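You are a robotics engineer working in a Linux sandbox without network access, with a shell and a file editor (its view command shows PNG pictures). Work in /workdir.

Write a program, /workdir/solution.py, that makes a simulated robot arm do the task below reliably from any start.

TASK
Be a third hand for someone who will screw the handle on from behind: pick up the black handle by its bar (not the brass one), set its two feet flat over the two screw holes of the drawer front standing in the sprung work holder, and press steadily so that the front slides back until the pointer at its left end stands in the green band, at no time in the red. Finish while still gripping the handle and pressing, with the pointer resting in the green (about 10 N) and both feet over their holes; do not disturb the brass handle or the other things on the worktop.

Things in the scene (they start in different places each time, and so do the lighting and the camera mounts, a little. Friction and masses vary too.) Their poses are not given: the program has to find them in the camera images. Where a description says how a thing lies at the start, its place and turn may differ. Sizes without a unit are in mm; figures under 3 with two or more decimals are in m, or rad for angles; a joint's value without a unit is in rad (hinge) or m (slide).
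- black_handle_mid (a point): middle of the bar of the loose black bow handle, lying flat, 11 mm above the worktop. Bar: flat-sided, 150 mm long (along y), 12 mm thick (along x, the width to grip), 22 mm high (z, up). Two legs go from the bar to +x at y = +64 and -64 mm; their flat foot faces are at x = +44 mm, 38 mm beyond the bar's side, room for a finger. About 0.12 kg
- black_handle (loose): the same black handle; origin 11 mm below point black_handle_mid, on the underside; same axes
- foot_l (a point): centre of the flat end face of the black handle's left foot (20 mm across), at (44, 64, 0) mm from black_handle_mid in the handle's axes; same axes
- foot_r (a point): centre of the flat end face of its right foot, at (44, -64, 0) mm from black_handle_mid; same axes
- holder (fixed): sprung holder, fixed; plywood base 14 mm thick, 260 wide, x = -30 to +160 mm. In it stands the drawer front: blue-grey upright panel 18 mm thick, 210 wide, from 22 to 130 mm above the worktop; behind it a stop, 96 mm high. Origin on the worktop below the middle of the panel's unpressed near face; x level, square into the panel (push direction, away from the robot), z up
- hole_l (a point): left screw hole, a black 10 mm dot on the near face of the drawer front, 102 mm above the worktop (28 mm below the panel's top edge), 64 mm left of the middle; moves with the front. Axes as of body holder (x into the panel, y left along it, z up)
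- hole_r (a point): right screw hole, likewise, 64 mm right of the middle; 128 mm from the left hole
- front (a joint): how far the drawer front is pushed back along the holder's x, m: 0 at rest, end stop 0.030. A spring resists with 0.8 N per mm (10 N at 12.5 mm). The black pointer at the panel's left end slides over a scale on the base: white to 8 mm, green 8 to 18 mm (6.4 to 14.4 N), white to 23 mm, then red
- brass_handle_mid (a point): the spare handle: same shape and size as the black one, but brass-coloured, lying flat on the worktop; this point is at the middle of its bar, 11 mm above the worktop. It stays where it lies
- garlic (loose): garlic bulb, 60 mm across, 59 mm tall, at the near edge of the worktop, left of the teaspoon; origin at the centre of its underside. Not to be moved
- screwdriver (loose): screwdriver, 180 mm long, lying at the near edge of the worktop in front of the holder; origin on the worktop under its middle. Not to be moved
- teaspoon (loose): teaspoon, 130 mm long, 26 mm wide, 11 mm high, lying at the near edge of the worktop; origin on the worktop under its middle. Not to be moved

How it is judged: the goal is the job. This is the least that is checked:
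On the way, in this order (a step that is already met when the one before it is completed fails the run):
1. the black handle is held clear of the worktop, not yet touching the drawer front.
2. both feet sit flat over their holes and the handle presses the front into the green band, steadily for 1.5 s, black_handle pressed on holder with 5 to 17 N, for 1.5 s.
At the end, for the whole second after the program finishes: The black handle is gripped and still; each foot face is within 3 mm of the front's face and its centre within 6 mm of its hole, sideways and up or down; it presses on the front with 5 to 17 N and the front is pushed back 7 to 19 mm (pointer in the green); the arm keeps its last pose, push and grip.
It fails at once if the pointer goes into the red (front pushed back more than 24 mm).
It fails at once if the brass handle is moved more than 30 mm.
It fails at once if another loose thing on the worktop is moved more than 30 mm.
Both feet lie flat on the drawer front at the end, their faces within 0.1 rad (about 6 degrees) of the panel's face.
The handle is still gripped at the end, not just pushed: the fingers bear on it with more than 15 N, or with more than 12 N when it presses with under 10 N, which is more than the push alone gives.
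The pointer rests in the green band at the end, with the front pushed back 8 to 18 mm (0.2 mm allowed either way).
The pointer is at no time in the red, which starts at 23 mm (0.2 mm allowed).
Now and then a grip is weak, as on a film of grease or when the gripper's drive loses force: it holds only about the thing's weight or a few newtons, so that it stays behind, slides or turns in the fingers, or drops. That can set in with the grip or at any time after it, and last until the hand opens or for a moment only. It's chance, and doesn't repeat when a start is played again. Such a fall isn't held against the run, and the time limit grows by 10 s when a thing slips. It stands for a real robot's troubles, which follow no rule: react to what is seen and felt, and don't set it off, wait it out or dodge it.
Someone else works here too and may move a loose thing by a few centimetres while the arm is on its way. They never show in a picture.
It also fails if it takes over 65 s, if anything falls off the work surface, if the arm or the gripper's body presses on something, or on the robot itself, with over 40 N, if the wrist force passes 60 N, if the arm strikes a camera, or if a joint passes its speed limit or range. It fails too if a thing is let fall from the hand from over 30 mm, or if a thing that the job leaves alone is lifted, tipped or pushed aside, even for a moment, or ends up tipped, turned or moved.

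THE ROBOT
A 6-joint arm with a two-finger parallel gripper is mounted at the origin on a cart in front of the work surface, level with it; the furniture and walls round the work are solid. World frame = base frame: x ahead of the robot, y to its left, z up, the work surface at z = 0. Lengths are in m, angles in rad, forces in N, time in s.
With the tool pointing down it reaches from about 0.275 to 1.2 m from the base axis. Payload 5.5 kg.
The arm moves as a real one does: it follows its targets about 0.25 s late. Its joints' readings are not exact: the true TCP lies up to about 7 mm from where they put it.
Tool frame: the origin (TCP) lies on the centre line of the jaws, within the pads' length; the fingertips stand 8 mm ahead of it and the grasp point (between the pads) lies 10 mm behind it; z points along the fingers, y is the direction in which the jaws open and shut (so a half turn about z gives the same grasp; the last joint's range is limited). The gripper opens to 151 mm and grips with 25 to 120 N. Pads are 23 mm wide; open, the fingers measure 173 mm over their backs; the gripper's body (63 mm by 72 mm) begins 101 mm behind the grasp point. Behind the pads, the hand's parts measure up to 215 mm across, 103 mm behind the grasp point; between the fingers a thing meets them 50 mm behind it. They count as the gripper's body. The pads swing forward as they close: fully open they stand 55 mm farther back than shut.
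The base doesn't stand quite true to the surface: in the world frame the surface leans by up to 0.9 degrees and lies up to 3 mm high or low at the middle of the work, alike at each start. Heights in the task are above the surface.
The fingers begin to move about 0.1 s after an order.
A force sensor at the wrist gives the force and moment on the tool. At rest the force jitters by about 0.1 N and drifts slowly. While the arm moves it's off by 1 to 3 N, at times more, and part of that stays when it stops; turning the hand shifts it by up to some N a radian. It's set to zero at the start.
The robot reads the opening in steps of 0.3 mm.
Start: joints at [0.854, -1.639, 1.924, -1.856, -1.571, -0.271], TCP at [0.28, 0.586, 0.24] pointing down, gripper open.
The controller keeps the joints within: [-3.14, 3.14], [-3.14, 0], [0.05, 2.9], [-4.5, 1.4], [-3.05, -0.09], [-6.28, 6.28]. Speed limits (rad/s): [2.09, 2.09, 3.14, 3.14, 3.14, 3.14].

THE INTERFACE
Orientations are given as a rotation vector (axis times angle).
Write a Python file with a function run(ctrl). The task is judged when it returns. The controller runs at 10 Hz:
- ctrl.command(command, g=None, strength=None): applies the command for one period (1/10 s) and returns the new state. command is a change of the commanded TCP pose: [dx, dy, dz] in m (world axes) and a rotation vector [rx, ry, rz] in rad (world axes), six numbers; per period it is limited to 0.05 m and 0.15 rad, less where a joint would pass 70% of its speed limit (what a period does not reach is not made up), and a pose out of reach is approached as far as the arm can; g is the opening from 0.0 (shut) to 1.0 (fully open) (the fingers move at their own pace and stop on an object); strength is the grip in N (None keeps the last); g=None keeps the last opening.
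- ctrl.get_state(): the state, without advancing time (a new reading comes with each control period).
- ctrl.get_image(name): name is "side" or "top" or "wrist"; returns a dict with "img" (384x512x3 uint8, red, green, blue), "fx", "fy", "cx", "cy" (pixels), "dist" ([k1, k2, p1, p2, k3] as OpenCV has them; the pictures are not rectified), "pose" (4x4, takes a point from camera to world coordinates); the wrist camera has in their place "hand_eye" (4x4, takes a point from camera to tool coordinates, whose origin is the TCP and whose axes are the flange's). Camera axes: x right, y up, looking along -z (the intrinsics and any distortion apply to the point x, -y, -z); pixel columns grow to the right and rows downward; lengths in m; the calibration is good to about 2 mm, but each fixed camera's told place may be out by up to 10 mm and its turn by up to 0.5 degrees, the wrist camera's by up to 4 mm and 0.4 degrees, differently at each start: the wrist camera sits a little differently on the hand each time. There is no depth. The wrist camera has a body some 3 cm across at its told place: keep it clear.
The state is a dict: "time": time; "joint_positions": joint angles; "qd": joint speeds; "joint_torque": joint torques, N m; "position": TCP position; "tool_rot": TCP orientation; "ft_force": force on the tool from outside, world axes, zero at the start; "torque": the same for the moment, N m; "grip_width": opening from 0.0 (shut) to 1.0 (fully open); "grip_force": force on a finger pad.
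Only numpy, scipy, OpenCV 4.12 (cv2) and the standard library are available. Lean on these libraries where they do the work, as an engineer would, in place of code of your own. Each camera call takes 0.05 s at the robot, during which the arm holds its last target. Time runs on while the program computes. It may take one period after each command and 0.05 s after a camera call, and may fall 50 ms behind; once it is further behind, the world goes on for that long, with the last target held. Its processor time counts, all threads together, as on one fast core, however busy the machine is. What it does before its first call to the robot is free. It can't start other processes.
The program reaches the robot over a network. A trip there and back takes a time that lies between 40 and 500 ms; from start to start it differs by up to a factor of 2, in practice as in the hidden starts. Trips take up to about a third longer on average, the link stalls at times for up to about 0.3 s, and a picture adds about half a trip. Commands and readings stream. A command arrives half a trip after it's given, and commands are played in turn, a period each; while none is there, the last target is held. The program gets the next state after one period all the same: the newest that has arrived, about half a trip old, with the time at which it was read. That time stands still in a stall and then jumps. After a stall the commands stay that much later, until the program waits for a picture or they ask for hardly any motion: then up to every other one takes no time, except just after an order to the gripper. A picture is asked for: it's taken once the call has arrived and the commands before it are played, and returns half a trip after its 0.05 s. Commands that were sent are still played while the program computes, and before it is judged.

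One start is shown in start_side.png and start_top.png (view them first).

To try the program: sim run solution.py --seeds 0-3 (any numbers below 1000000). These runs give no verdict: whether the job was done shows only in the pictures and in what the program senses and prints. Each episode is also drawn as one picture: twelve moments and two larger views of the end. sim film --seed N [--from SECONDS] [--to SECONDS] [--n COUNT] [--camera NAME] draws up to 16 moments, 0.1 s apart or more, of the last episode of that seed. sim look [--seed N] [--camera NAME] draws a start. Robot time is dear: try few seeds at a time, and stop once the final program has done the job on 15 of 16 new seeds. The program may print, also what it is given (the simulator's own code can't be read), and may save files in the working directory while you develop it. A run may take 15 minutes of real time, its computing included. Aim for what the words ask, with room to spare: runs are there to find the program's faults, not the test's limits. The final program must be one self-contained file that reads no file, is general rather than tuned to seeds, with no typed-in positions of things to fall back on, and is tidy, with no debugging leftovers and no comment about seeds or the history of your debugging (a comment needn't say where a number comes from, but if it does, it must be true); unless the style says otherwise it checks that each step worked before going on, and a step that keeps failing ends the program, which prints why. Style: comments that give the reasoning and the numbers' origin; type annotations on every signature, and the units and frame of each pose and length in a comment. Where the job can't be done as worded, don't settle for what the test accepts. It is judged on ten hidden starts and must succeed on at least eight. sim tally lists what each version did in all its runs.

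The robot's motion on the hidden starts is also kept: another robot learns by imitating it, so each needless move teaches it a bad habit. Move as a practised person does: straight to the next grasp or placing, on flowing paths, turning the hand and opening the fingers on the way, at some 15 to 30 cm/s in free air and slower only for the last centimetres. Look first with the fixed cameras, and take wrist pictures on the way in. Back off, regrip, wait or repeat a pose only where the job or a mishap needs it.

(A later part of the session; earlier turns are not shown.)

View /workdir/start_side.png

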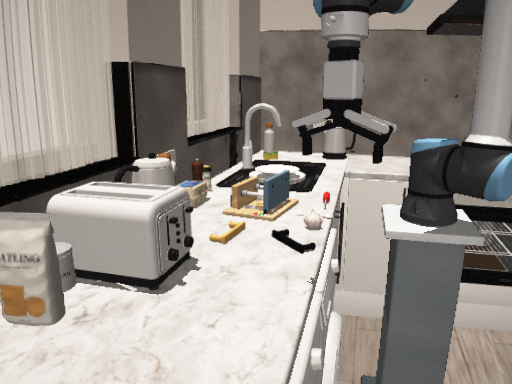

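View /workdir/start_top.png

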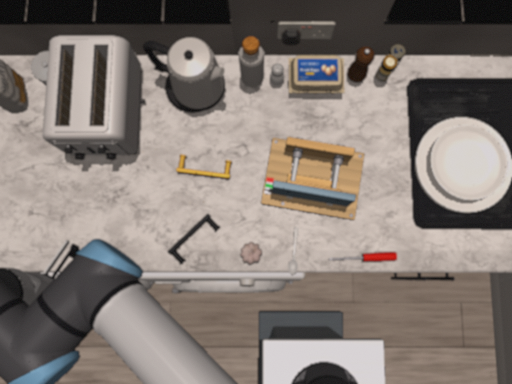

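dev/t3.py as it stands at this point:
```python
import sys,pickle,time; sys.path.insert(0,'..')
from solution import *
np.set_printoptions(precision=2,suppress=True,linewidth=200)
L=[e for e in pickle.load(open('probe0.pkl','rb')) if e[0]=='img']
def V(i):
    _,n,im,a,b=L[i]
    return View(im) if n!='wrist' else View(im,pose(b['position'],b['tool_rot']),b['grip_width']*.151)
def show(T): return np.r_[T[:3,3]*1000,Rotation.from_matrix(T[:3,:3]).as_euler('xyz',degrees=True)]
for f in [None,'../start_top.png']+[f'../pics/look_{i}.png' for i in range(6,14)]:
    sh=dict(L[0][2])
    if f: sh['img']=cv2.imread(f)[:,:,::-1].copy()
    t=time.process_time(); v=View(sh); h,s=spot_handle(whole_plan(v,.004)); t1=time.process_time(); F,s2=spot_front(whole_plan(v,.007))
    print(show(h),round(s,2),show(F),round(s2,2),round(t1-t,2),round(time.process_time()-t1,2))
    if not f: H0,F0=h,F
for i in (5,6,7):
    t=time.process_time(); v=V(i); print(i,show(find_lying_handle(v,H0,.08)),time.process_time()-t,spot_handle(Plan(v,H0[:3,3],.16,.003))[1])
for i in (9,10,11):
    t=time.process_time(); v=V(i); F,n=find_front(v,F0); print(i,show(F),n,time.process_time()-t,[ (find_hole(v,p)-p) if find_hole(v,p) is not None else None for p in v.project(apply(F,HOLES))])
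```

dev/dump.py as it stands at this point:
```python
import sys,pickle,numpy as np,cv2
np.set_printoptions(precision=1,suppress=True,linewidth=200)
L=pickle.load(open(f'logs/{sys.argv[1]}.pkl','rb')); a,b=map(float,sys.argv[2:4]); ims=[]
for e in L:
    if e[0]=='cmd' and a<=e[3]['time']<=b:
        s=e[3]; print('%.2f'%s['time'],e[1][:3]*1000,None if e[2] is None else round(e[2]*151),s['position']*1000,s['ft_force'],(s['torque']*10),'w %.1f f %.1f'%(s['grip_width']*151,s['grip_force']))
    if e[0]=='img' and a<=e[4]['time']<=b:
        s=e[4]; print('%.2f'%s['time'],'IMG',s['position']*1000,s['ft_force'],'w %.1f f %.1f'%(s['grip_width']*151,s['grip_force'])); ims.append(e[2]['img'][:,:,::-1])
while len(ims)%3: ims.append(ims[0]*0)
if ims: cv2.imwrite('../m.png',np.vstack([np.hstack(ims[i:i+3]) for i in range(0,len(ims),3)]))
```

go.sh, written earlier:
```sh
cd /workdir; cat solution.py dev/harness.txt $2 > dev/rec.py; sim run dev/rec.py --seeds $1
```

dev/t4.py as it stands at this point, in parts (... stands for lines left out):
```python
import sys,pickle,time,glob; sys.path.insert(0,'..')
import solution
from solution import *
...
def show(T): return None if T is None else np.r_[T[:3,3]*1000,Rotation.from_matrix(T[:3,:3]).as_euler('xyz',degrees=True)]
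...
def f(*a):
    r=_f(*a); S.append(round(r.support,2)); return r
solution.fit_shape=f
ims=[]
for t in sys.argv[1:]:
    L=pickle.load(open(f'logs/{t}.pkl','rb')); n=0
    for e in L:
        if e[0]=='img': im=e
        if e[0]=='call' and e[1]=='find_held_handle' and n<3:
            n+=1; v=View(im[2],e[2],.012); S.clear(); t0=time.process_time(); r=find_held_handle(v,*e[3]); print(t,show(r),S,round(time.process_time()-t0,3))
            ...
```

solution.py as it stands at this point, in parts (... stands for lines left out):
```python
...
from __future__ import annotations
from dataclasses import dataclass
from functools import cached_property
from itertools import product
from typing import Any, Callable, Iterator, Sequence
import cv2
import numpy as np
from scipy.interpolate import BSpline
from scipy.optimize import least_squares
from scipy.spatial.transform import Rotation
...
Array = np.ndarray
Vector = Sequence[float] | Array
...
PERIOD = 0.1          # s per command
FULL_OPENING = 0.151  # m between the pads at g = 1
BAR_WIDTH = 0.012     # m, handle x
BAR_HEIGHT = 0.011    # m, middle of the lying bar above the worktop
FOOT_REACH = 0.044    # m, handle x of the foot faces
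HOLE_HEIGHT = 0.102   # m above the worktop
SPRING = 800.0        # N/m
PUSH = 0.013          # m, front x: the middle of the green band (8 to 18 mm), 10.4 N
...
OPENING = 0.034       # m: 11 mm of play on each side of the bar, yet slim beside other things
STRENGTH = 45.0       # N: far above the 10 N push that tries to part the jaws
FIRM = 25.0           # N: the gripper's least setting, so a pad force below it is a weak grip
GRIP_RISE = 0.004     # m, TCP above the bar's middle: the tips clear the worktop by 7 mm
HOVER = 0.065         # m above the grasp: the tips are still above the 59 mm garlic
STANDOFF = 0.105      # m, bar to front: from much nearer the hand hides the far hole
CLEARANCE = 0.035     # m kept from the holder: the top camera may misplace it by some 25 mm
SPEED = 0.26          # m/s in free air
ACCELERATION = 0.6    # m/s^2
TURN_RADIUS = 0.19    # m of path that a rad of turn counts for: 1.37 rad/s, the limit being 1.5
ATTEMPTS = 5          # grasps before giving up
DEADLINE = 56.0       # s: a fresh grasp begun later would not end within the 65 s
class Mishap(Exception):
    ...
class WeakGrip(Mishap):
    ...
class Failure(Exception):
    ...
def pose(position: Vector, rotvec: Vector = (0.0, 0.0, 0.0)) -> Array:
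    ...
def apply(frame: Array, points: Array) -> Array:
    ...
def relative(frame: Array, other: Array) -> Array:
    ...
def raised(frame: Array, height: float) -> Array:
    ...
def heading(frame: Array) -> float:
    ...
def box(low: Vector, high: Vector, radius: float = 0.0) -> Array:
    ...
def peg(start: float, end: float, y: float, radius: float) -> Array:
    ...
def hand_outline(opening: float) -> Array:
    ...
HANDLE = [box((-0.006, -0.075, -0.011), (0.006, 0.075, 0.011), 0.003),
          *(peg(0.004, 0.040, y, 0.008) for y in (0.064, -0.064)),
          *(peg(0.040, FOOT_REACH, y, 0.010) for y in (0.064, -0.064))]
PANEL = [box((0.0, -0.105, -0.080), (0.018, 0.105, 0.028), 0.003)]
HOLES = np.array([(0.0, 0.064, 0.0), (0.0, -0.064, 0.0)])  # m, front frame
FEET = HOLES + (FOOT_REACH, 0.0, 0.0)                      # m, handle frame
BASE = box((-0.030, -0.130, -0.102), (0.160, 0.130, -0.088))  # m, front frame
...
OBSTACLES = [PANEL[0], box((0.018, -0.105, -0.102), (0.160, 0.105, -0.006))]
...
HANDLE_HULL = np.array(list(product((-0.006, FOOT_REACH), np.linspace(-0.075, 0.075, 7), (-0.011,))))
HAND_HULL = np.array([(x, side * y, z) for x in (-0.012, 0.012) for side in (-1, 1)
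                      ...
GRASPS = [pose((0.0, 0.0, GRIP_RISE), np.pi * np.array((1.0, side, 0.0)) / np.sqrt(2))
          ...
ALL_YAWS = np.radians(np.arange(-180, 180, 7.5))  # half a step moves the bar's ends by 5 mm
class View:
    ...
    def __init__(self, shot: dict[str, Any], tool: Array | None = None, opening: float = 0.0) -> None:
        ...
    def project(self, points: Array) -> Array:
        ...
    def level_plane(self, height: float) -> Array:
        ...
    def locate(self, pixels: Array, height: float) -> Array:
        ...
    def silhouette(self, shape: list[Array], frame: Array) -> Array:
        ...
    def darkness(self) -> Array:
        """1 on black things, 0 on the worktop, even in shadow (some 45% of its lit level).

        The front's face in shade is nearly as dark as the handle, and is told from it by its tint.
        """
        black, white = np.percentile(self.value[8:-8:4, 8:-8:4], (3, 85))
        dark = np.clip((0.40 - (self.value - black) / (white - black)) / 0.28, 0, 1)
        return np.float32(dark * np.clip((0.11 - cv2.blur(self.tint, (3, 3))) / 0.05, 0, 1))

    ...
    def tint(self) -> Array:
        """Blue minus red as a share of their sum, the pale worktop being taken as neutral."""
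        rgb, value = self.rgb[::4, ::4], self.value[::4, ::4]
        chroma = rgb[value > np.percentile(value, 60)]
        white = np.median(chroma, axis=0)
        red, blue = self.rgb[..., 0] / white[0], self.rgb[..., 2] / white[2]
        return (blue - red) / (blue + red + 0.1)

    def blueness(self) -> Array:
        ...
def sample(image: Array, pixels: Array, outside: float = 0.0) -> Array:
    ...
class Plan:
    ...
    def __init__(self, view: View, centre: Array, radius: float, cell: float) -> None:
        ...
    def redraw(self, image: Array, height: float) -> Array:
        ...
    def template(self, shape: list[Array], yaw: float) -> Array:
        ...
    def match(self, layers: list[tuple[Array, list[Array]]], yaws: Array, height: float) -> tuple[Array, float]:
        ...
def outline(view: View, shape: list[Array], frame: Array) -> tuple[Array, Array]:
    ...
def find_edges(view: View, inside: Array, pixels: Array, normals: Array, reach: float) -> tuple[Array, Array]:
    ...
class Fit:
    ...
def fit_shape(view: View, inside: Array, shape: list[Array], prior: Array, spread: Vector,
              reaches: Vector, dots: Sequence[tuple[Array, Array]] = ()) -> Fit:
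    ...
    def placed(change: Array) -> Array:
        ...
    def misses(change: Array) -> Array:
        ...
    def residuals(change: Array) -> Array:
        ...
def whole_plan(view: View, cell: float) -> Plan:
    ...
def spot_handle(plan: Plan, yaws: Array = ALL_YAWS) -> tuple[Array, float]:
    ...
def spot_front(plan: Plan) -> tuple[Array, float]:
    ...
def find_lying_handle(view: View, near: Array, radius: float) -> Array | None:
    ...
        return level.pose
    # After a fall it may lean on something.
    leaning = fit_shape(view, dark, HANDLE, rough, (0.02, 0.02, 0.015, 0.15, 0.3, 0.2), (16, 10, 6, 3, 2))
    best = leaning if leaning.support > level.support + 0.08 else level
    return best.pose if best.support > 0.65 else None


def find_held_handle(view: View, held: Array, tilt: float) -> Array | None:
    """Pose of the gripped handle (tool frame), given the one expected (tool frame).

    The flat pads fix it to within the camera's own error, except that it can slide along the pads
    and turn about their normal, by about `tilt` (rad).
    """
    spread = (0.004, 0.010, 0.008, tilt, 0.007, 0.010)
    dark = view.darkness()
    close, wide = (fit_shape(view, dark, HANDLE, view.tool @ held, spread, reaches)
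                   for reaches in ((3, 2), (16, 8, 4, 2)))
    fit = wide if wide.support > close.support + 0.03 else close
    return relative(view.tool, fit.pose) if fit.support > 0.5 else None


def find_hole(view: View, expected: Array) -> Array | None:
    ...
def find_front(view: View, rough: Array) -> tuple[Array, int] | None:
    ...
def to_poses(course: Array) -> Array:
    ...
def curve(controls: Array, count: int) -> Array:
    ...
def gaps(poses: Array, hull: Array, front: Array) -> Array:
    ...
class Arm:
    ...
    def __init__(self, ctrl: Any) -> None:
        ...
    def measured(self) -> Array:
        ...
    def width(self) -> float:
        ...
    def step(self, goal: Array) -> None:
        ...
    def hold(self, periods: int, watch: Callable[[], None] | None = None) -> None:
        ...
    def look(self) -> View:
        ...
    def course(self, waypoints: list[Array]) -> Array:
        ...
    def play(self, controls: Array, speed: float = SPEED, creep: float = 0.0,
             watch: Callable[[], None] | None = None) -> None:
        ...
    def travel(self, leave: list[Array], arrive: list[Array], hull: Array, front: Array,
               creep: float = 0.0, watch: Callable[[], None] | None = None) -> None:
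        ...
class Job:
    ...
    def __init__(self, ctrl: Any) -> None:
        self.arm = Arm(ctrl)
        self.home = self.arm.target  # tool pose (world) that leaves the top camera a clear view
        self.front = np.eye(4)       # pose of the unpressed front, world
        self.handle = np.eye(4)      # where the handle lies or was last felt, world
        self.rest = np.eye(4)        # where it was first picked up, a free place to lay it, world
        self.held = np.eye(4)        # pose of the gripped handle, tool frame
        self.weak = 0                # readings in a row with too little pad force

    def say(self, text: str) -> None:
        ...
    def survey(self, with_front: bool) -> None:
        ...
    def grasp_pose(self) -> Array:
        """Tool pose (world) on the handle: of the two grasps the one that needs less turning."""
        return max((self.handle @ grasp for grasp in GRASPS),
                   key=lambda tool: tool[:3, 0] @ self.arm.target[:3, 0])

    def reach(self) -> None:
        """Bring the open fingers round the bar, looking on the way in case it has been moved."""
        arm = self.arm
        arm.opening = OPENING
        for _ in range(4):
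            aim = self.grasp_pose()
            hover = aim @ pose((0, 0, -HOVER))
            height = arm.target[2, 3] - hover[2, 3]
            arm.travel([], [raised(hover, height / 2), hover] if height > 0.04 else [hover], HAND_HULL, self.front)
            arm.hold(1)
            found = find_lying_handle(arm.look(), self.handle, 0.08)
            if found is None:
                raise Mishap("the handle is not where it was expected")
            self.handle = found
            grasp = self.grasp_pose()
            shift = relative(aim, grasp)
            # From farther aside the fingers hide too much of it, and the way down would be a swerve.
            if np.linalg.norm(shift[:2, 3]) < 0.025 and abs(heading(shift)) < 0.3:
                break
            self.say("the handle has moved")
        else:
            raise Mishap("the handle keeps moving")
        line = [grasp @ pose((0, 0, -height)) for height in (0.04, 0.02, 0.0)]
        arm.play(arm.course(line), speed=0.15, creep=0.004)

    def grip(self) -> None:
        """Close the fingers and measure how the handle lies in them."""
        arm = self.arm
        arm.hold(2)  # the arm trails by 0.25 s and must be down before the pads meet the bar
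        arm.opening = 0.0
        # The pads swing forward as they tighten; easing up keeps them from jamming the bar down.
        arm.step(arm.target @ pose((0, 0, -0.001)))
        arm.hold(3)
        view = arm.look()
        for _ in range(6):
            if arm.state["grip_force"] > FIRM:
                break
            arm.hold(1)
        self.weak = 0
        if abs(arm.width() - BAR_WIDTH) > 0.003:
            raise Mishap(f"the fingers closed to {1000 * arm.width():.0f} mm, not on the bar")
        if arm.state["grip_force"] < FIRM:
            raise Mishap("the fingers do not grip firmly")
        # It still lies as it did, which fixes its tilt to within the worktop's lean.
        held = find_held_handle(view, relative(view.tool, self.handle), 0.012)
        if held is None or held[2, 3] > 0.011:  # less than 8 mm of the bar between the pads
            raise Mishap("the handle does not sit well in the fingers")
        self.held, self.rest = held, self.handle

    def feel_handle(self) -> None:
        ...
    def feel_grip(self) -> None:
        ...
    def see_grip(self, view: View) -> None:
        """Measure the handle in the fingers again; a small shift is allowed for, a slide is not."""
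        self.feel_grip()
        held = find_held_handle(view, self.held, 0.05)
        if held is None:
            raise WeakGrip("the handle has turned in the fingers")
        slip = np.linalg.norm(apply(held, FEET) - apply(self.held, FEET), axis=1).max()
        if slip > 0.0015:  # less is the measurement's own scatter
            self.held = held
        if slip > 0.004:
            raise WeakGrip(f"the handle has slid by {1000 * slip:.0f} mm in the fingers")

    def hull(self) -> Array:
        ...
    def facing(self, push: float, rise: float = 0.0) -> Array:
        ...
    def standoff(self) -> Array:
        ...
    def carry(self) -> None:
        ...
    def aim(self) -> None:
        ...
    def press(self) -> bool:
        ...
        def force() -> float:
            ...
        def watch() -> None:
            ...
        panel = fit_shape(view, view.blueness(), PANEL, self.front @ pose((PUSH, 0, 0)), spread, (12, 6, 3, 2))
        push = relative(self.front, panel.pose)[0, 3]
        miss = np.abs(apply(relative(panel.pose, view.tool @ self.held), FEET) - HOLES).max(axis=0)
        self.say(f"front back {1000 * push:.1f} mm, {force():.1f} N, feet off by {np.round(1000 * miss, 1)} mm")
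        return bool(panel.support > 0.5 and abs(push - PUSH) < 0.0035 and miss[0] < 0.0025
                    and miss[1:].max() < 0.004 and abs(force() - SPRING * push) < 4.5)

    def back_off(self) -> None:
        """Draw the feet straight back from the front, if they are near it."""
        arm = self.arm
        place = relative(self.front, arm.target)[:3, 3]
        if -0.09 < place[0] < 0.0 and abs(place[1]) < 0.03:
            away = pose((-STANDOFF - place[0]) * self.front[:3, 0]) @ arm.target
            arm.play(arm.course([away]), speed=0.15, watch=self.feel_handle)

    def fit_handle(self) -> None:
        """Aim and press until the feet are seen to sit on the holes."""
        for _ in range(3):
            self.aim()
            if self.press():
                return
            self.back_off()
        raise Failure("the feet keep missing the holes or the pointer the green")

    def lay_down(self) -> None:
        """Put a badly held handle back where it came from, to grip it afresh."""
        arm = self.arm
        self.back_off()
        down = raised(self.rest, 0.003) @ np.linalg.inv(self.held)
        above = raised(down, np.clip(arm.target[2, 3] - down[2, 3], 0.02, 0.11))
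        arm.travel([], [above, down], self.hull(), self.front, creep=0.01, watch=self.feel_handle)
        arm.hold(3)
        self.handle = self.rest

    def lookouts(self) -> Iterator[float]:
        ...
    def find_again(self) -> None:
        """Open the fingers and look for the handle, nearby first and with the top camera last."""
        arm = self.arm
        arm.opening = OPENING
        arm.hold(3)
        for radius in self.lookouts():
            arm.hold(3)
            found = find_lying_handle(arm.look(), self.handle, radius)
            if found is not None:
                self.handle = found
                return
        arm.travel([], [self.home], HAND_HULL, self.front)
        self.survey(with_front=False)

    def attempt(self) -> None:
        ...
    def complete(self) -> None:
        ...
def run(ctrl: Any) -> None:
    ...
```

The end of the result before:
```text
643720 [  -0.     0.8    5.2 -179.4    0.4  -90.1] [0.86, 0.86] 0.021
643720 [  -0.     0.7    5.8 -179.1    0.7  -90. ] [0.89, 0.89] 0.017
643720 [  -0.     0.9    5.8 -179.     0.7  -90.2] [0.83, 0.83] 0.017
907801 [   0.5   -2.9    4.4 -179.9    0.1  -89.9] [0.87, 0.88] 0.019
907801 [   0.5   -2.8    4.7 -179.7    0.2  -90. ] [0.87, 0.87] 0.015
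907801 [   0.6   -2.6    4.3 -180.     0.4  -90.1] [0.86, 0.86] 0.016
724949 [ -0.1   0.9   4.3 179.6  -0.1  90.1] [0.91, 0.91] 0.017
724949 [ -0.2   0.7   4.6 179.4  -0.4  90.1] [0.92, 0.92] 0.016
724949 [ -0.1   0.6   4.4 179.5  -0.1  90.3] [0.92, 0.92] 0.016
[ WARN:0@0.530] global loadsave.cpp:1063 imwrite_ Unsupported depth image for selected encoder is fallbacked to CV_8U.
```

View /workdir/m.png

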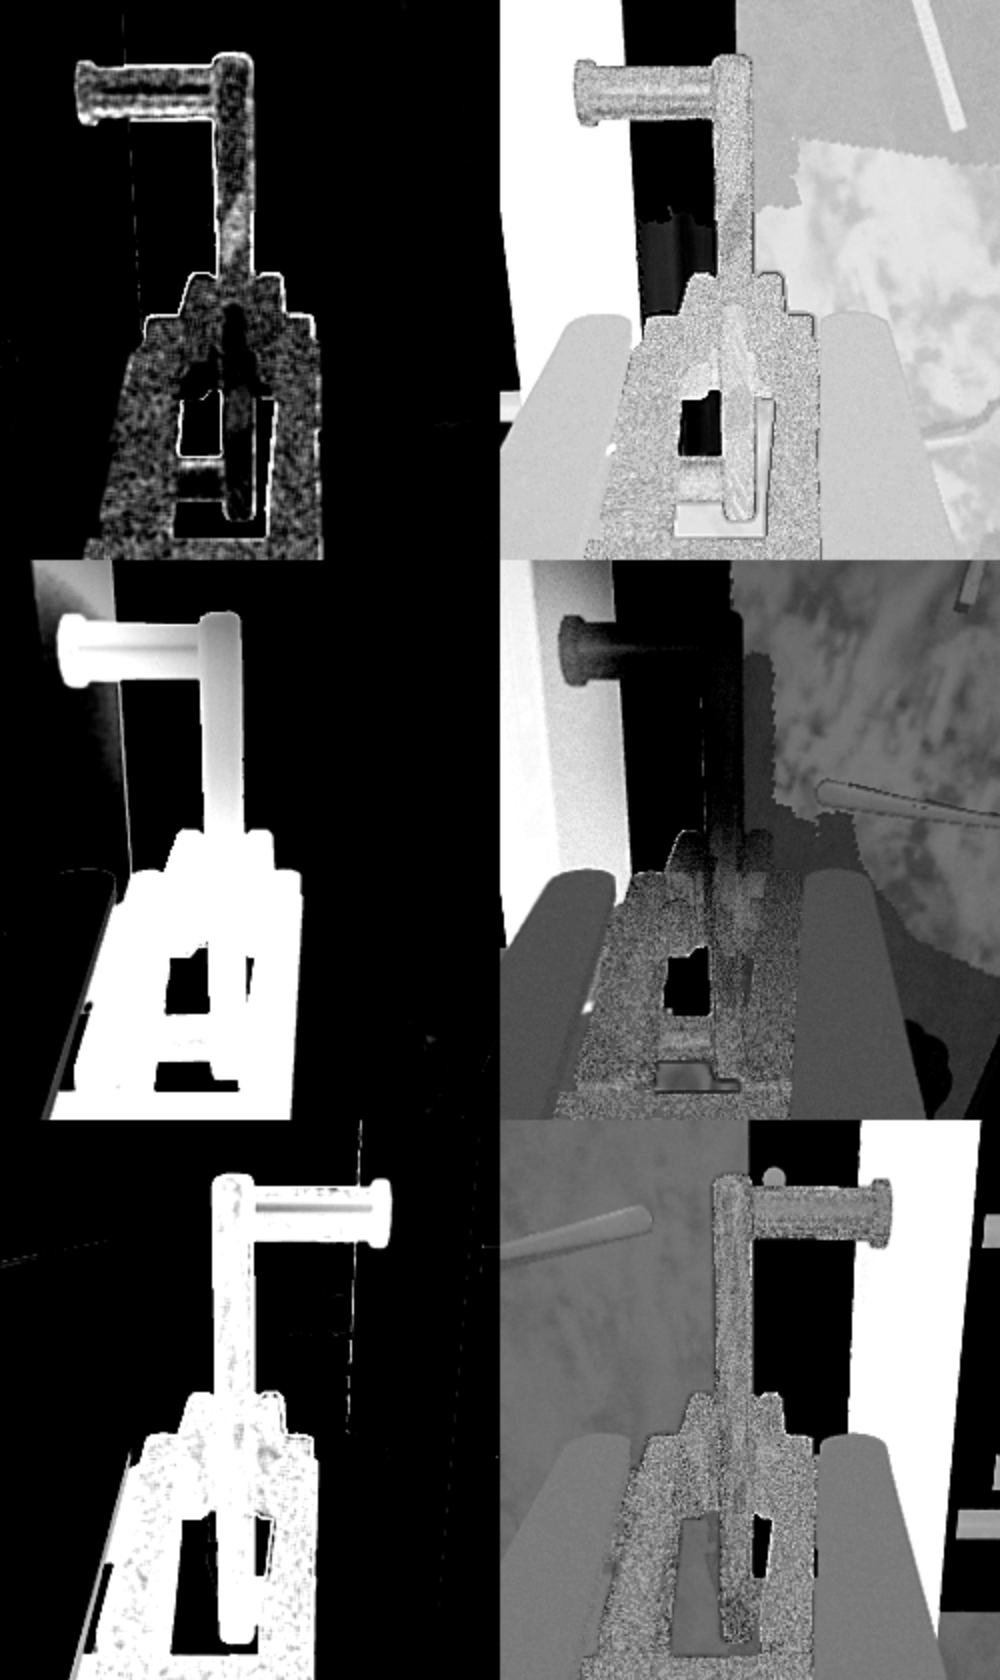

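```bash
cd /workdir; python3 - <<'E'
s=open('solution.py').read()
def rep(a,b,n=1):
    global s
    assert s.count(a)>=1,a
    s=s.replace(a,b)
rep('''        rgb, value = self.rgb[::4, ::4], self.value[::4, ::4]
        chroma = rgb[value > np.percentile(value, 60)]
        white = np.median(chroma, axis=0)
''','''        rgb = self.rgb[::4, ::4]
        paleness = rgb.min(axis=2)  # wood is as bright as the worktop, but not in every channel
        white = np.median(rgb[paleness >= np.percentile(paleness, 80)], axis=0)
''')
rep("(0.40 - (self.value - black) / (white - black)) / 0.28","(0.45 - (self.value - black) / (white - black)) / 0.33")
rep("held: Array, tilt: float)","held: Array)")
rep('''    and turn about their normal, by about `tilt` (rad).
''','''    and turn about their normal.
''')
rep("0.008, tilt, 0.007","0.008, 0.04, 0.007")
rep('''        # It still lies as it did, which fixes its tilt to within the worktop's lean.
        held = find_held_handle(view, relative(view.tool, self.handle), 0.012)
        if held is None or held[2, 3] > 0.011:  # less than 8 mm of the bar between the pads
            raise Mishap("the handle does not sit well in the fingers")
        self.held, self.rest = held, self.handle
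''','''        held = find_held_handle(view, relative(view.tool, self.handle))
        if held is None or held[2, 3] > 0.014:  # less than 5 mm of the bar between the pads
            raise Mishap("the handle does not sit well in the fingers")
        self.held, self.sag = held, 0.0
        self.rest = view.tool @ held
        self.picked = arm.target
''')
rep("find_held_handle(view, self.held, 0.05)","find_held_handle(view, self.held)")
rep('''        if held is None:
            raise WeakGrip("the handle has turned in the fingers")
''','''        if held is None:
            self.sag = 0.012  # unknown: any farther and it would have left the pads
            raise WeakGrip("the handle has turned in the fingers")
''')
rep('''scatter
            self.held = held
''','''scatter
            self.sag += held[2, 3] - self.held[2, 3]
            self.held = held
''')
rep('''        self.rest = np.eye(4)        # where it was first picked up, a free place to lay it, world
''','''        self.rest = np.eye(4)        # where it lay when gripped, a free place to lay it, world
        self.picked = np.eye(4)      # tool pose of that grasp, world
        self.sag = 0.0               # how far it has since slid towards the fingertips, m
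''')
rep('''        return max((self.handle @ grasp for grasp in GRASPS),
                   key=lambda tool: tool[:3, 0] @ self.arm.target[:3, 0])
''','''        tool = max((self.handle @ grasp for grasp in GRASPS),
                   key=lambda tool: tool[:3, 0] @ self.arm.target[:3, 0])
        # The hand leans as the handle does, which brings one fingertip down: keep that 4 mm clear.
        ground = apply(self.handle, HANDLE[0])[:, 2].min()
        short = ground + 0.004 - apply(tool, HAND_HULL)[:, 2].min()
        return tool @ pose((0, 0, -max(short, 0.0)))
''')
rep('''    def back_off(self) -> None:
        """Draw the feet straight back from the front, if they are near it."""''','''    def back_off(self, watch: Callable[[], None] | None = None) -> None:
        """Draw the hand straight back from the front, if it is near it."""''')
rep("speed=0.15, watch=self.feel_handle)","speed=0.15, watch=watch)")
rep("            self.back_off()\n        raise Failure","            self.back_off(self.feel_grip)\n        raise Failure")
rep('''        self.back_off()
        down = raised(self.rest, 0.003) @ np.linalg.inv(self.held)
''','''        self.back_off(self.feel_handle)
        # Stop 4 mm short: arm and worktop are so stiff that 4 mm too far would give some 60 N.
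        down = raised(self.picked, 0.004 + max(self.sag, 0.0))
''')
rep("creep=0.01, watch","creep=0.005, watch")
rep('''        arm.opening = OPENING
        arm.hold(3)
        for radius''','''        if arm.target[2, 3] > HOVER:
            self.back_off()
        arm.opening = OPENING
        arm.hold(3)
        for radius''')
open('solution.py','w').write(s)
E
cd dev; sed -i 's/find_held_handle(v,\*e\[3\])/find_held_handle(v,e[3][0])/' t4.py; python3 t4.py 643720 907801 724949; python3 t3.py; bash go.sh 3-8
```

```text
643720 [  -0.1    0.8    5.3 -179.3    0.3  -90.1] [0.86, 0.86] 0.024
643720 [  -0.     0.7    5.8 -179.2    0.7  -90. ] [0.89, 0.89] 0.021
643720 [   0.     0.9    5.3 -179.4    0.7  -90.2] [0.87, 0.87] 0.02
907801 [   0.5   -2.9    4.4 -180.     0.1  -89.9] [0.87, 0.87] 0.022
907801 [   0.5   -2.8    4.6 -179.8    0.1  -90. ] [0.87, 0.87] 0.02
907801 [  0.6  -2.6   4.3 180.    0.4 -90.1] [0.83, 0.83] 0.019
724949 [ -0.1   0.9   4.4 179.6  -0.   90.1] [0.91, 0.91] 0.019
724949 [ -0.2   0.8   4.6 179.4  -0.4  90.1] [0.92, 0.92] 0.017
724949 [ -0.1   0.6   4.3 179.5  -0.1  90.3] [0.92, 0.92] 0.018
[597.49 250.1   11.     0.     0.    82.5 ] 0.72 [494.71 -39.04 101.89  -0.    -0.01 -16.87] 0.79 0.31 0.08
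[ 437.49  382.1    11.      0.      0.   -135.  ] 0.71 [530.16  54.32 101.92   0.    -0.01  -9.92] 0.78 0.3 0.08
[597.49 250.1   11.     0.     0.    82.5 ] 0.72 [494.69 -39.15 101.88  -0.    -0.01 -16.87] 0.79 0.29 0.08
[ 637.49  386.1    11.      0.      0.   -165.  ] 0.73 [552.78 108.2  101.88   0.    -0.02  16.85] 0.77 0.3 0.09
[645.49 270.1   11.     0.     0.   -97.5 ] 0.7 [544.62  12.58 101.85  -0.    -0.02 -12.06] 0.78 0.31 0.09
[597.49 290.1   11.     0.     0.   -22.5 ] 0.66 [557.55 -44.93 101.85  -0.    -0.02   4.32] 0.76 0.31 0.09
[569.49 286.1   11.     0.     0.    -7.5 ] 0.74 [545.79  41.52 101.81   0.    -0.02 -12.63] 0.68 0.31 0.09
[553.49 242.1   11.     0.     0.   112.5 ] 0.63 [629.77  48.37 101.9    0.    -0.02  -6.19] 0.58 0.3 0.08
[ 593.49  370.1    11.      0.      0.   -150.  ] 0.6 [632.95 -50.42 101.98   0.    -0.    -5.42] 0.52 0.29 0.08
[537.49 274.1   11.     0.     0.    82.5 ] 0.69 [506.69   3.08 101.89   0.    -0.02  -8.38] 0.77 0.29 0.08
5 [594.54 252.19  17.78   0.02   0.03  83.23] 0.021258625999999836 0.8171071410179138
6 [594.84 251.6   17.     0.37   0.12  83.24] 0.02123815699999998 0.7569829821586609
7 [594.96 251.3   16.84   0.53   0.33  83.24] 0.02219506700000018 0.7309337854385376
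9 [491.42 -42.07 108.85  -0.35   0.44 -16.69] 2 0.025889409999999557 [array([-0.1,  0. ]), array([-0.13,  0.08])]
10 [492.4  -42.11 108.76  -0.33   0.45 -16.71] 2 0.02598845999999977 [array([-0.08, -0.14]), array([-0.22,  0.17])]
11 [493.   -42.22 107.64  -0.25   0.76 -16.7 ] 2 0.02540585900000014 [array([-0.04,  0.24]), array([ 0.23, -0.04])]
seed 3: ran (13.28 s, 0.41 s of it while the program computed)
  peaks (forces smoothed over 0.04 s; joint_speed as a share of its limit): {'wrist_N': 12.73, 'joint_speed': 0.29}; upsets: ['black_handle was moved 25 mm at 1.9 s']
  printed:
    log 168080
        0.5 spot_handle [573.8, 272.9, 11.0, 0.0, 0.0, -22.5] 0.67
        0.6 spot_front [534.6, -63.7, 101.9, 0.0, -0.0, 3.1] 0.78
        3.2 find_lying_handle [565.6, 303.8, 15.7, -0.5, 0.7, -23.2]
      3.2 s  the handle has moved
        4.1 find_lying_handle [565.3, 305.2, 17.1, -0.7, 1.1, -23.2]
        5.7 find_held_handle [-0.5, 0.0, 5.8, 179.8, 0.2, 90.0]
        8.6 find_held_handle [-0.5, -0.0, 6.0, 179.9, 0.2, 90.0]
        8.6 find_front [535.0, -56.8, 109.1, -0.3, 0.4, 2.7] 2
        11.9 find_held_handle [-0.4, -0.2, 5.6, -179.9, 0.4, 90.1]
     11.9 s  front back 12.9 mm, 9.8 N, feet off by [0.2 0.7 0. ] mm
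     11.9 s  done: the handle is held on the holes with the pointer in the green
seed 4: ran (12.0 s, 0.51 s of it while the program computed)
  peaks (forces smoothed over 0.04 s; joint_speed as a share of its limit): {'wrist_N': 13.28, 'joint_speed': 0.28}
  printed:
    log 367386
        0.4 spot_handle [571.4, 259.8, 11.0, 0.0, 0.0, -7.5] 0.72
        0.5 spot_front [539.6, 24.3, 101.8, 0.0, -0.0, -14.6] 0.67
        3.2 find_lying_handle [583.1, 260.2, 11.3, -0.1, 0.9, -8.8]
        4.8 find_held_handle [0.3, -0.1, 5.3, 179.6, 0.0, 90.0]
        7.2 find_held_handle [0.3, -0.0, 5.2, 179.4, -0.1, 89.9]
        7.2 find_front [551.5, 17.7, 104.5, -0.3, 0.2, -14.4] 2
        10.7 find_held_handle [0.4, -0.1, 4.1, 179.6, 0.1, 90.1]
     10.7 s  front back 13.0 mm, 9.9 N, feet off by [0.1 0.1 0. ] mm
     10.7 s  done: the handle is held on the holes with the pointer in the green
seed 5: ran (12.17 s, 0.44 s of it while the program computed)
  peaks (forces smoothed over 0.04 s; joint_speed as a share of its limit): {'wrist_N': 18.52, 'joint_speed': 0.35}
  printed:
    log 403778
        0.5 spot_handle [543.6, 227.6, 11.0, 0.0, 0.0, 112.5] 0.66
        0.5 spot_front [616.0, 25.4, 101.8, -0.0, -0.0, -7.4] 0.59
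        3.2 find_lying_handle [553.2, 228.9, 13.1, 0.2, 0.6, 113.5]
        4.8 find_held_handle [0.3, 1.0, 5.0, -179.2, 0.3, -90.0]
        7.5 find_held_handle [0.3, 1.0, 5.7, -179.3, 0.3, -89.8]
        7.5 find_front [620.0, 19.3, 105.5, -0.1, 0.0, -7.8] 2
        10.8 find_held_handle [0.4, 1.1, 5.0, -179.4, 0.6, -90.1]
     10.8 s  front back 12.8 mm, 9.7 N, feet off by [0.3 1.1 0. ] mm
     10.8 s  done: the handle is held on the holes with the pointer in the green
seed 6: ran (12.23 s, 0.41 s of it while the program computed)
  peaks (forces smoothed over 0.04 s; joint_speed as a share of its limit): {'wrist_N': 15.85, 'joint_speed': 0.57}
  printed:
    log 444936
        0.5 spot_handle [564.2, 348.0, 11.0, 0.0, 0.0, -150.0] 0.62
        0.6 spot_front [615.7, -77.5, 102.0, 0.0, 0.0, -3.8] 0.53
        3.0 find_lying_handle [571.3, 351.7, 17.5, 0.4, 0.1, -150.9]
        4.5 find_held_handle [0.4, 0.8, 4.8, -179.9, 0.4, -90.0]
        7.5 find_held_handle [0.5, 0.9, 5.3, -179.7, 0.7, -90.1]
        7.5 find_front [616.2, -75.4, 110.7, -0.0, -0.1, -4.3] 2
        10.9 find_held_handle [0.5, 1.3, 4.6, 179.8, 0.4, -89.9]
     10.9 s  front back 12.6 mm, 9.0 N, feet off by [0.5 0.5 0.1] mm
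     10.9 s  done: the handle is held on the holes with the pointer in the green
seed 7: ran (11.96 s, 0.38 s of it while the program computed)
  peaks (forces smoothed over 0.04 s; joint_speed as a share of its limit): {'wrist_N': 20.09, 'joint_speed': 0.3}
  printed:
    log 988225
        0.5 spot_handle [515.0, 235.1, 11.0, 0.0, 0.0, 82.5] 0.69
        0.6 spot_front [481.7, -30.5, 101.8, -0.0, -0.0, -8.8] 0.76
        3.2 find_lying_handle [513.6, 235.2, 16.8, 0.3, 0.8, 80.7]
        4.7 find_held_handle [0.4, -0.8, 5.4, -179.4, 0.0, -90.1]
        7.3 find_held_handle [0.4, -1.0, 5.9, -179.2, 0.2, -90.2]
        7.3 find_front [481.1, -30.5, 109.3, 0.1, 0.2, -9.5] 2
        10.6 find_held_handle [0.4, -0.8, 5.9, -179.2, 0.4, -90.2]
     10.6 s  front back 12.9 mm, 9.7 N, feet off by [0.2 0.7 0. ] mm
     10.6 s  done: the handle is held on the holes with the pointer in the green
seed 8: ran (23.3 s, 0.57 s of it while the program computed)
  peaks (forces smoothed over 0.04 s; joint_speed as a share of its limit): {'wrist_N': 15.84, 'joint_speed': 0.34}; upsets: ['black_handle was moved 16 mm at 2.3 s']
  printed:
    log 708317
        0.5 spot_handle [496.9, 290.2, 11.0, 0.0, 0.0, 30.0] 0.73
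        0.6 spot_front [593.3, -32.9, 101.8, 0.0, -0.0, 10.2] 0.63
        3.1 find_lying_handle [508.7, 306.1, 15.6, 0.0, 0.6, 30.8]
        4.7 find_held_handle [0.3, -1.1, 4.7, 179.6, -0.1, 90.1]
        7.4 find_held_handle [0.3, -1.1, 4.8, 179.6, -0.0, 90.1]
        7.4 find_front [595.1, -31.0, 108.5, -0.1, -0.0, 9.6] 2
      9.2 s  the grip has lost its force: laying it down
     12.4 s  the grip has lost its force
        13.8 find_lying_handle [509.2, 306.4, 16.4, -0.4, 0.7, 30.7]
        14.4 find_lying_handle [509.4, 306.6, 16.6, -0.4, 0.8, 30.7]
        16.0 find_held_handle [-0.1, -1.0, 5.7, -179.8, 0.2, 90.1]
        18.6 find_held_handle [-0.2, -1.0, 6.0, -179.9, 0.3, 90.2]
        18.6 find_front [595.1, -31.0, 108.5, -0.2, -0.0, 9.5] 2
        21.9 find_held_handle [-0.1, -1.1, 5.4, -179.5, 0.5, 90.1]
     21.9 s  front back 12.8 mm, 10.3 N, feet off by [0.3 0.9 0.3] mm
     21.9 s  done: the handle is held on the holes with the pointer in the green
seed 3 drawn, picture: /workdir/pics/film_13_3.png
seed 4 drawn, picture: /workdir/pics/film_13_4.png
seed 5 drawn, picture: /workdir/pics/film_13_5.png
seed 6 drawn, picture: /workdir/pics/film_13_6.png
seed 7 drawn, picture: /workdir/pics/film_13_7.png
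seed 8 drawn, picture: /workdir/pics/film_13_8.png
6 run
[ WARN:0@0.527] global loadsave.cpp:1063 imwrite_ Unsupported depth image for selected encoder is fallbacked to CV_8U.
```

View /workdir/pics/film_13_8.png

```bash
cd /workdir/dev; python3 dump.py 708317 6.5 16.5 | cut -c1-130
```

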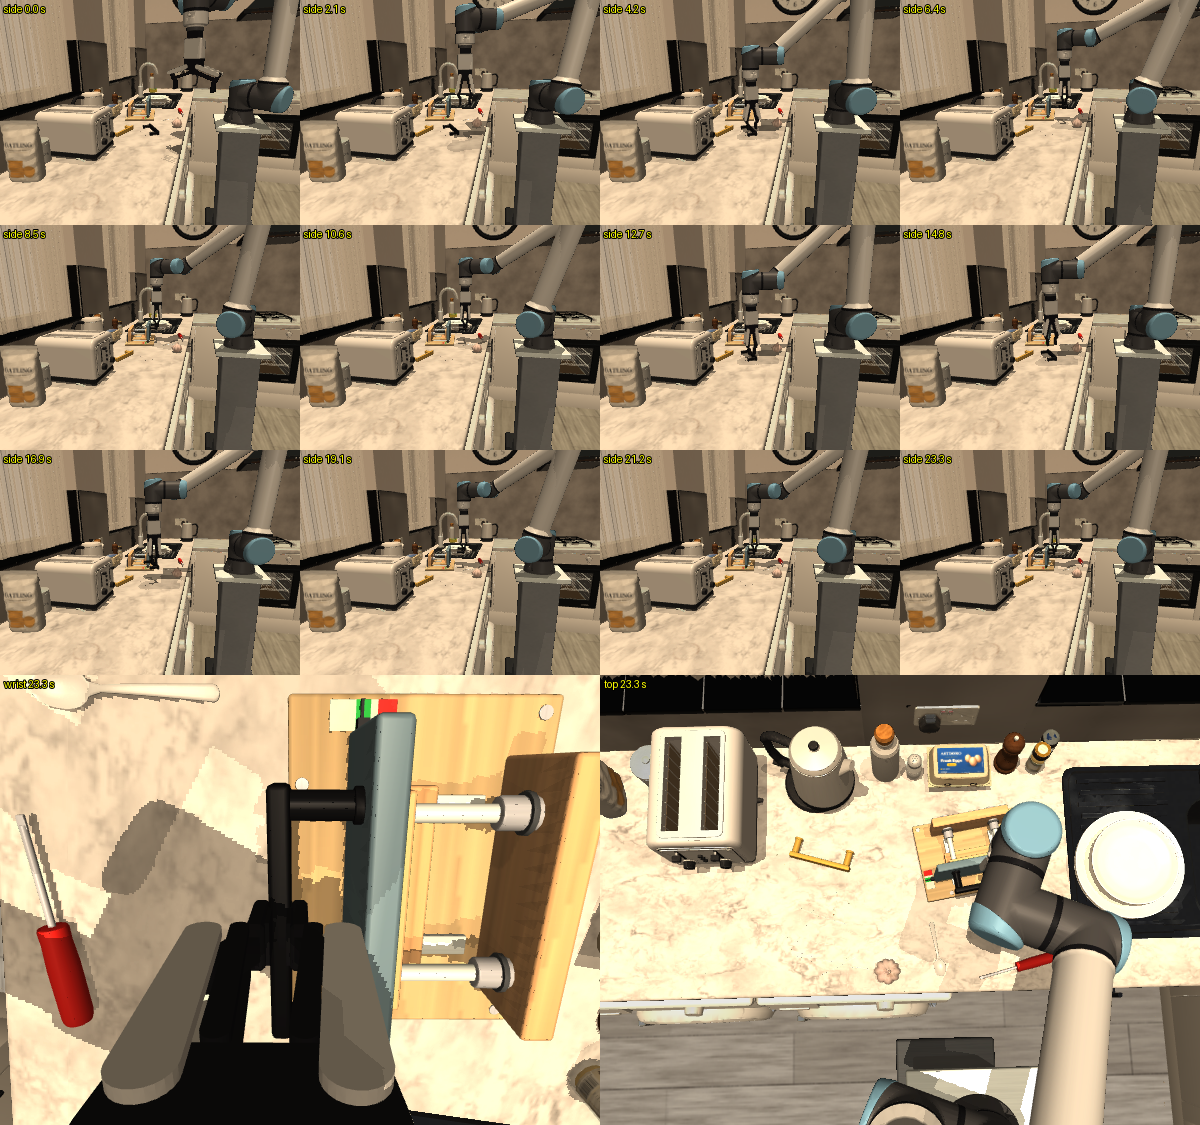

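```text
6.54 [  4.2 -21.5  -0.8] 0 [473.8  64.7 122.5] [ 0.2 -0.6 -1.8] [-0.4  0.3 -0. ] w 8.7 f 45.4
6.64 [  3.4 -15.8  -0.6] 0 [476.6  39.9 121.7] [-0.   1.3 -0.4] [-0.7  0.1  0.1] w 8.7 f 45.4
6.74 [  2.3 -10.2  -0.4] 0 [480.   16.  120.8] [ 1.2  1.  -0.7] [-1.3  0.   0.1] w 8.7 f 45.4
6.84 [ 1.2 -5.  -0.2] 0 [483.3  -5.3 120.1] [-0.6 -1.4 -1.7] [-2.  -0.2  0. ] w 8.7 f 45.4
6.94 [0. 0. 0.] 0 [486.3 -22.7 119.5] [-0.2 -0.2  0.3] [-2.2 -0.3  0.1] w 8.7 f 45.4
7.04 [0. 0. 0.] 0 [488.4 -35.5 119. ] [ 0.7  0.4 -1.1] [-2.3 -0.3 -0. ] w 8.7 f 45.4
7.14 [0. 0. 0.] 0 [489.8 -43.4 118.7] [ 0.7 -0.1 -0.4] [-1.9 -0.2  0.1] w 8.7 f 45.4
7.37 IMG [490.9 -50.  118.5] [ 0.1 -0.3 -1.4] w 8.7 f 45.4
7.52 [ 3.4  0.9 -0.6] 0 [491.  -51.  118.4] [ 0.5  0.  -0.6] [-0.7  0.1 -0. ] w 8.7 f 45.4
7.62 [ 8.5  2.1 -1.4] 0 [491.1 -51.3 118.4] [ 0.1 -0.  -0.6] [-0.7  0.4  0. ] w 8.7 f 45.4
7.72 [10.9  2.6 -1.6] 0 [492.1 -51.2 118.3] [-0.7  0.6 -0.7] [-0.8  1.  -0.1] w 8.7 f 45.4
7.82 [11.   2.5 -1.4] 0 [495.5 -50.4 117.7] [-0.1  0.3  0.3] [-0.8  1.1 -0. ] w 8.7 f 45.4
7.92 [11.1  2.1 -0.5] 0 [501.7 -49.  116.9] [-0.  -0.7 -1.3] [-0.7  0.9  0.1] w 8.7 f 45.4
8.02 [9.4 1.6 0. ] 0 [510.2 -47.1 115.7] [-0.2  0.8 -0.5] [-0.5  0.6  0. ] w 8.7 f 45.4
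8.12 [4.5 0.8 0. ] 0 [519.9 -45.  114.7] [-0.9  0.9 -0.7] [-0.3  0.2  0. ] w 8.7 f 45.4
8.22 [3.3 0.6 0. ] 0 [529.8 -43.  114. ] [-0.4 -1.  -0.5] [-0.2 -0.6  0. ] w 8.7 f 45.4
8.32 [3.3 0.6 0. ] 0 [538.3 -41.3 113.6] [ 0.7  0.7 -0.4] [-0.3 -0.9 -0. ] w 8.7 f 45.4
8.42 [3.3 0.6 0. ] 0 [544.8 -40.1 113.3] [ 0.7  0.7 -1.4] [-0.3 -0.5  0. ] w 8.7 f 45.4
8.52 [3.3 0.6 0. ] 0 [549.8 -39.1 113.2] [-0.2  0.4 -1.2] [-0.4 -0.3 -0.1] w 8.7 f 45.4
8.62 [2.7 0.5 0. ] 0 [553.8 -38.4 113.2] [-0.4 -0.1 -0.2] [-1.1  1.9  0.2] w 8.7 f 45.4
8.72 [0. 0. 0.] 0 [557.3 -37.8 113. ] [-3.  -0.5  0.9] [-3.4 15.1  0.4] w 8.7 f 45.7
8.82 [0. 0. 0.] 0 [560.4 -37.3 112.9] [-5.5 -0.1  1.8] [-4.6 23.4  0.4] w 8.7 f 45.9
8.92 [0. 0. 0.] 0 [562.6 -36.9 112.8] [-6.8 -0.7  1.7] [-6.7 30.3  0.5] w 11.2 f 11.8
9.02 [0. 0. 0.] 0 [563.6 -36.6 112.6] [-7.3 -1.4  1.1] [-6.8 31.7  0.6] w 11.5 f 9.0
9.12 [0. 0. 0.] 0 [564.2 -36.4 112.6] [-7.8 -1.8  1. ] [-6.9 33.3  0.6] w 11.5 f 8.5
9.22 [0. 0. 0.] 0 [564.5 -36.4 112.6] [-8.2 -1.6  0.8] [-7.  34.   0.7] w 11.5 f 8.5
9.32 [-3.1 -0.5 -0. ] 0 [564.6 -36.4 112.5] [-8.2 -1.5  1. ] [-7.1 34.4  0.7] w 11.5 f 8.5
9.42 [-8.  -1.3 -0. ] 0 [564.6 -36.4 112.5] [-8.1 -1.4  0.6] [-6.9 33.7  0.6] w 11.5 f 8.5
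9.52 [-12.5  -2.1  -0. ] 0 [563.9 -36.6 112.7] [-7.5 -0.4  1.6] [-5.3 29.3  0.6] w 8.4 f 49.5
9.62 [-13.5  -2.3  -0. ] 0 [561.  -37.1 112.8] [-3.6 -0.4  0.7] [-2.8 17.8  0.5] w 8.4 f 49.3
9.72 [-13.5  -2.3  -0. ] 0 [554.9 -38.2 113. ] [0.5 0.1 0.1] [-0.2 -1.3  0.1] w 8.4 f 49.1
9.82 [-12.5  -2.1  -0. ] 0 [545.5 -39.9 113.2] [ 1.3 -0.1 -0.5] [-0.4 -0.7  0. ] w 8.4 f 49.1
9.92 [-8.  -1.3 -0. ] 0 [534.1 -41.9 113.3] [ 0.7  0.9 -1. ] [-0.3 -0.3  0.1] w 8.4 f 49.1
10.02 [-3.1 -0.5 -0. ] 0 [521.9 -44.  113.4] [ 0.2  0.1 -0.8] [-0.6  0.5  0.1] w 8.4 f 49.1
10.12 [-1.2  5.1 -0. ] 0 [510.7 -45.9 113.3] [-0.5  0.9 -0.9] [-0.6  1.2 -0. ] w 8.4 f 49.1
10.22 [-2.4 10.4 -0. ] 0 [502.3 -47.2 113.3] [-0.2 -0.1 -1.1] [-1.2  1.3 -0.1] w 8.4 f 49.1
10.32 [-3.5 16.2 -0. ] 0 [496.6 -46.5 113.2] [ 1.  -0.2 -1.4] [-1.7  0.7  0.1] w 8.4 f 49.1
10.42 [-4.4 22.  -0. ] 0 [492.9 -42.4 113.1] [ 0.5  0.5 -1.3] [-2.1  0.2  0.1] w 8.4 f 49.1
10.52 [-4.3 25.3 -0. ] 0 [489.7 -33.9 113.1] [ 0.1 -0.6 -1.2] [-2.4  0.1  0. ] w 8.4 f 49.1
10.62 [-3.5 25.4 -0. ] 0 [486.3 -20.3 113.1] [ 1.  -0.  -0.2] [-2.2 -0.1  0.1] w 8.4 f 49.1
10.72 [-2.6 25.5 -0. ] 0 [482.7  -1.9 113. ] [ 0.7 -1.  -1.1] [-1.5  0.   0.2] w 8.4 f 49.1
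10.82 [-1.5 25.6 -0. ] 0 [479.1  19.9 113. ] [ 0.3 -0.4 -1.1] [-1.   0.2  0.2] w 8.4 f 49.1
10.92 [-0.2 25.7 -0. ] 0 [475.9  43.5 113. ] [-1.3 -0.2 -1.3] [-0.6  0.2  0. ] w 8.4 f 49.1
11.02 [ 1.4 25.6  0. ] 0 [473.2  68.  113. ] [ 0.9  0.8 -1.8] [-0.4  0.3  0.1] w 8.4 f 49.1
11.12 [ 3.3 25.4  0. ] 0 [471.5  93.  113. ] [ 0.  -0.6 -1.2] [-0.3  0.3 -0. ] w 8.4 f 49.1
11.22 [ 5.7 25.   0. ] 0 [470.9 118.2 113.1] [-0.9  0.6 -1.8] [-0.2  0.4  0.2] w 8.4 f 49.1
11.32 [ 7.6 24.5 -1.1] 0 [471.7 143.4 113.1] [-0.1  0.   0.2] [-0.2  0.5  0.1] w 8.4 f 49.1
11.42 [ 7.4 23.9 -5.4] 0 [474.3 168.5 113.2] [ 0.5  0.9 -1.3] [-0.1  0.5  0.1] w 8.4 f 49.1
11.52 [  6.7  21.7 -11.8] 0 [478.8 193.3 113.1] [ 2.2 -0.7 -1. ] [-0.1  0.3  0. ] w 8.4 f 49.1
11.62 [  5.   16.1 -18.8] 0 [484.8 217.7 111.5] [ 1.2  1.4 -0.2] [ 0.2 -0.   0.1] w 8.4 f 49.1
11.72 [  2.4   7.8 -19.4] 0 [491.4 241.3 106.6] [0.  1.1 0.1] [ 0.7 -0.4  0.1] w 8.4 f 49.1
11.82 [  0.9   2.8 -15. ] 0 [497.6 262.8  96.8] [ 0.6 -0.4  1. ] [ 1.7 -0.9  0.1] w 8.4 f 49.1
11.92 [ 0.2  0.8 -9.4] 0 [502.5 279.8  82.5] [ 0.7  1.2 -0.6] [ 2. -1.  0.] w 8.4 f 49.1
12.02 [ 0.   0.1 -4.3] 0 [505.5 291.5  66.6] [ 1.7  1.  -1.3] [ 1.8 -0.8  0. ] w 8.4 f 49.1
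12.12 [ 0.   0.  -3.3] 0 [507.1 298.5  52.2] [ 0.5  2.3 -1.1] [ 1.2 -0.6  0.1] w 8.4 f 49.1
12.22 [0. 0. 0.] 0 [507.9 302.3  41.3] [ 0.5  1.3 -1.9] [ 0.7 -0.5  0.1] w 8.4 f 49.1
12.32 [0. 0. 0.] 0 [508.3 304.3  33.8] [ 0.4  1.4 -1. ] [ 0.4 -0.5  0.2] w 8.4 f 49.1
12.42 [0. 0. 0.] 0 [508.4 305.2  29.1] [ 0.8 -0.5 -1.2] [ 0.2 -0.3  0.1] w 8.4 f 49.1
12.52 [0. 0. 0.] 34 [508.5 305.7  26.7] [ 0.4 -0.  -1. ] [ 0.2 -0.3  0.1] w 8.4 f 49.1
12.62 [0. 0. 0.] 34 [508.6 305.9  25.5] [ 0.6  0.2 -1.1] [ 0.1 -0.3  0.1] w 8.4 f 49.1
12.72 [0. 0. 0.] 34 [508.7 306.   25. ] [0.8 0.2 0.1] [ 0.1 -0.4  0.1] w 19.8 f 0.0
12.82 [0.  0.  3.5] 34 [508.8 306.1  24.8] [0.7 0.1 0.1] [ 0.1 -0.4  0.1] w 33.5 f 0.0
12.92 [0.1 0.  9.2] 34 [508.7 306.1  24.7] [ 0.8  0.4 -0.4] [-0.  -0.4  0.1] w 34.1 f 0.0
13.02 [ 0.1  0.1 15. ] 34 [508.7 306.1  25.6] [ 1.2 -0.3 -0.9] [ 0.1 -0.4  0.1] w 34.1 f 0.0
13.12 [ 0.1  0.1 15. ] 34 [508.6 306.1  29.1] [ 1.1  0.7 -1.3] [ 0.1 -0.4  0.2] w 34.1 f 0.0
13.22 [0.1 0.  9.2] 34 [508.8 306.1  36.6] [ 0.1  0.3 -2.1] [ 0.2 -0.3  0.1] w 34.1 f 0.0
13.32 [0.  0.  3.5] 34 [509.1 306.2  47.5] [ 1.   1.7 -0.1] [ 0.  -0.3  0.1] w 34.1 f 0.0
13.42 [0. 0. 0.] 34 [509.4 306.4  59.1] [-0.1  0.2  0.7] [ 0.2 -0.4  0.1] w 34.1 f 0.0
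13.52 [0. 0. 0.] 34 [509.6 306.4  68.3] [ 1.5 -1.1  0.6] [ 0.1 -0.3  0. ] w 34.1 f 0.0
13.62 [0. 0. 0.] 34 [509.6 306.5  74.1] [1.  0.3 1. ] [ 0.  -0.3  0. ] w 34.1 f 0.0
13.84 IMG [509.3 306.4  78.8] [0.5 0.8 0. ] w 34.1 f 0.0
13.94 [0.2 0.4 2.7] 34 [509.4 306.4  79.5] [ 0.5  0.8 -0.3] [ 0.1 -0.3  0.1] w 34.1 f 0.0
14.04 [0.2 0.4 2.7] 34 [509.3 306.4  79.8] [ 0.5  0.9 -0.5] [ 0.1 -0.4  0.1] w 34.1 f 0.0
14.14 [0. 0. 0.] 34 [509.3 306.5  80.6] [ 0.2  0.3 -0.6] [-0.  -0.3  0.1] w 34.1 f 0.0
14.37 IMG [509.6 307.   83.9] [ 0.9  0.8 -0.2] w 34.1 f 0.0
14.47 [-0.  -0.  -3.2] 34 [509.7 307.1  84.7] [ 0.9  0.5 -0.2] [ 0.4 -0.3  0.2] w 34.1 f 0.0
14.57 [-0. -0. -8.] 34 [509.8 307.2  85. ] [ 0.8  0.5 -0.2] [ 0.4 -0.3  0.1] w 34.1 f 0.0
14.67 [ -0.   -0.  -12.6] 34 [509.8 307.2  84.3] [0.7 0.3 0.3] [ 0.3 -0.3  0.1] w 34.1 f 0.0
14.77 [ -0.1  -0.1 -13.6] 34 [509.9 307.3  81.3] [ 0.9  0.5 -0.4] [ 0.3 -0.3  0.1] w 34.1 f 0.0
14.87 [ -0.1  -0.2 -12.7] 34 [510.  307.3  74.9] [ 0.   0.1 -0.6] [ 0.3 -0.3 -0. ] w 34.1 f 0.0
14.97 [-0.1 -0.1 -8.3] 34 [510.  307.2  65.1] [0.8 0.6 0.5] [ 0.4 -0.4  0.1] w 34.1 f 0.0
15.07 [-0.  -0.1 -3.9] 34 [510.  307.1  53.9] [0.9 0.6 0.2] [ 0.4 -0.3  0.1] w 34.1 f 0.0
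15.17 [-0.  -0.  -2.5] 34 [509.8 307.   42.9] [ 1.2  0.8 -0.8] [ 0.3 -0.4  0.1] w 34.1 f 0.0
15.27 [0. 0. 0.] 34 [509.6 306.8  34.3] [ 1.4  1.4 -1. ] [ 0.3 -0.3  0.1] w 34.1 f 0.0
15.37 [0. 0. 0.] 34 [509.5 306.8  28.1] [ 0.5  0.9 -1.2] [ 0.4 -0.3  0.1] w 34.1 f 0.0
15.47 [0. 0. 1.] 0 [509.4 306.7  24.4] [0.5 0.5 0. ] [ 0.4 -0.3  0.1] w 34.1 f 0.0
15.57 [0. 0. 0.] 0 [509.4 306.7  22.4] [ 0.6  0.6 -0.3] [ 0.4 -0.3  0.1] w 34.1 f 0.0
15.67 [0. 0. 0.] 0 [509.4 306.7  21.7] [ 0.6  0.4 -0.2] [ 0.4 -0.3  0.1] w 22.3 f 0.0
15.77 [0. 0. 0.] 0 [509.7 306.8  22. ] [-1.7 -1.  12. ] [-5.6 14.9  0.1] w 8.7 f 45.2
15.99 IMG [509.7 306.8  22. ] [-3.  -0.4 10. ] w 8.7 f 45.2
16.09 [0.  0.  4.5] 0 [509.7 306.8  22. ] [-3.  -0.4  9.8] [-3.2 14.6  0.1] w 8.7 f 45.2
16.19 [-0.  -0.3 10. ] 0 [509.7 306.8  22.1] [-1.1  0.1  5.2] [-1.2  7.5  0.3] w 8.4 f 45.2
16.29 [-0.4 -1.4 15.6] 0 [509.3 306.6  22.9] [ 0.1  0.3 -1.9] [ 0.3 -0.2  0.1] w 8.4 f 45.4
16.39 [-1.3 -4.4 20.9] 0 [509.1 306.5  26.9] [ 0.3  0.5 -2.1] [ 0.5 -0.3  0. ] w 8.4 f 45.4
16.49 [ -3.1 -10.1  22.8] 0 [509.1 306.   35.1] [ 0.1  1.8 -2.5] [ 0.9 -0.4  0. ] w 8.4 f 45.4
```

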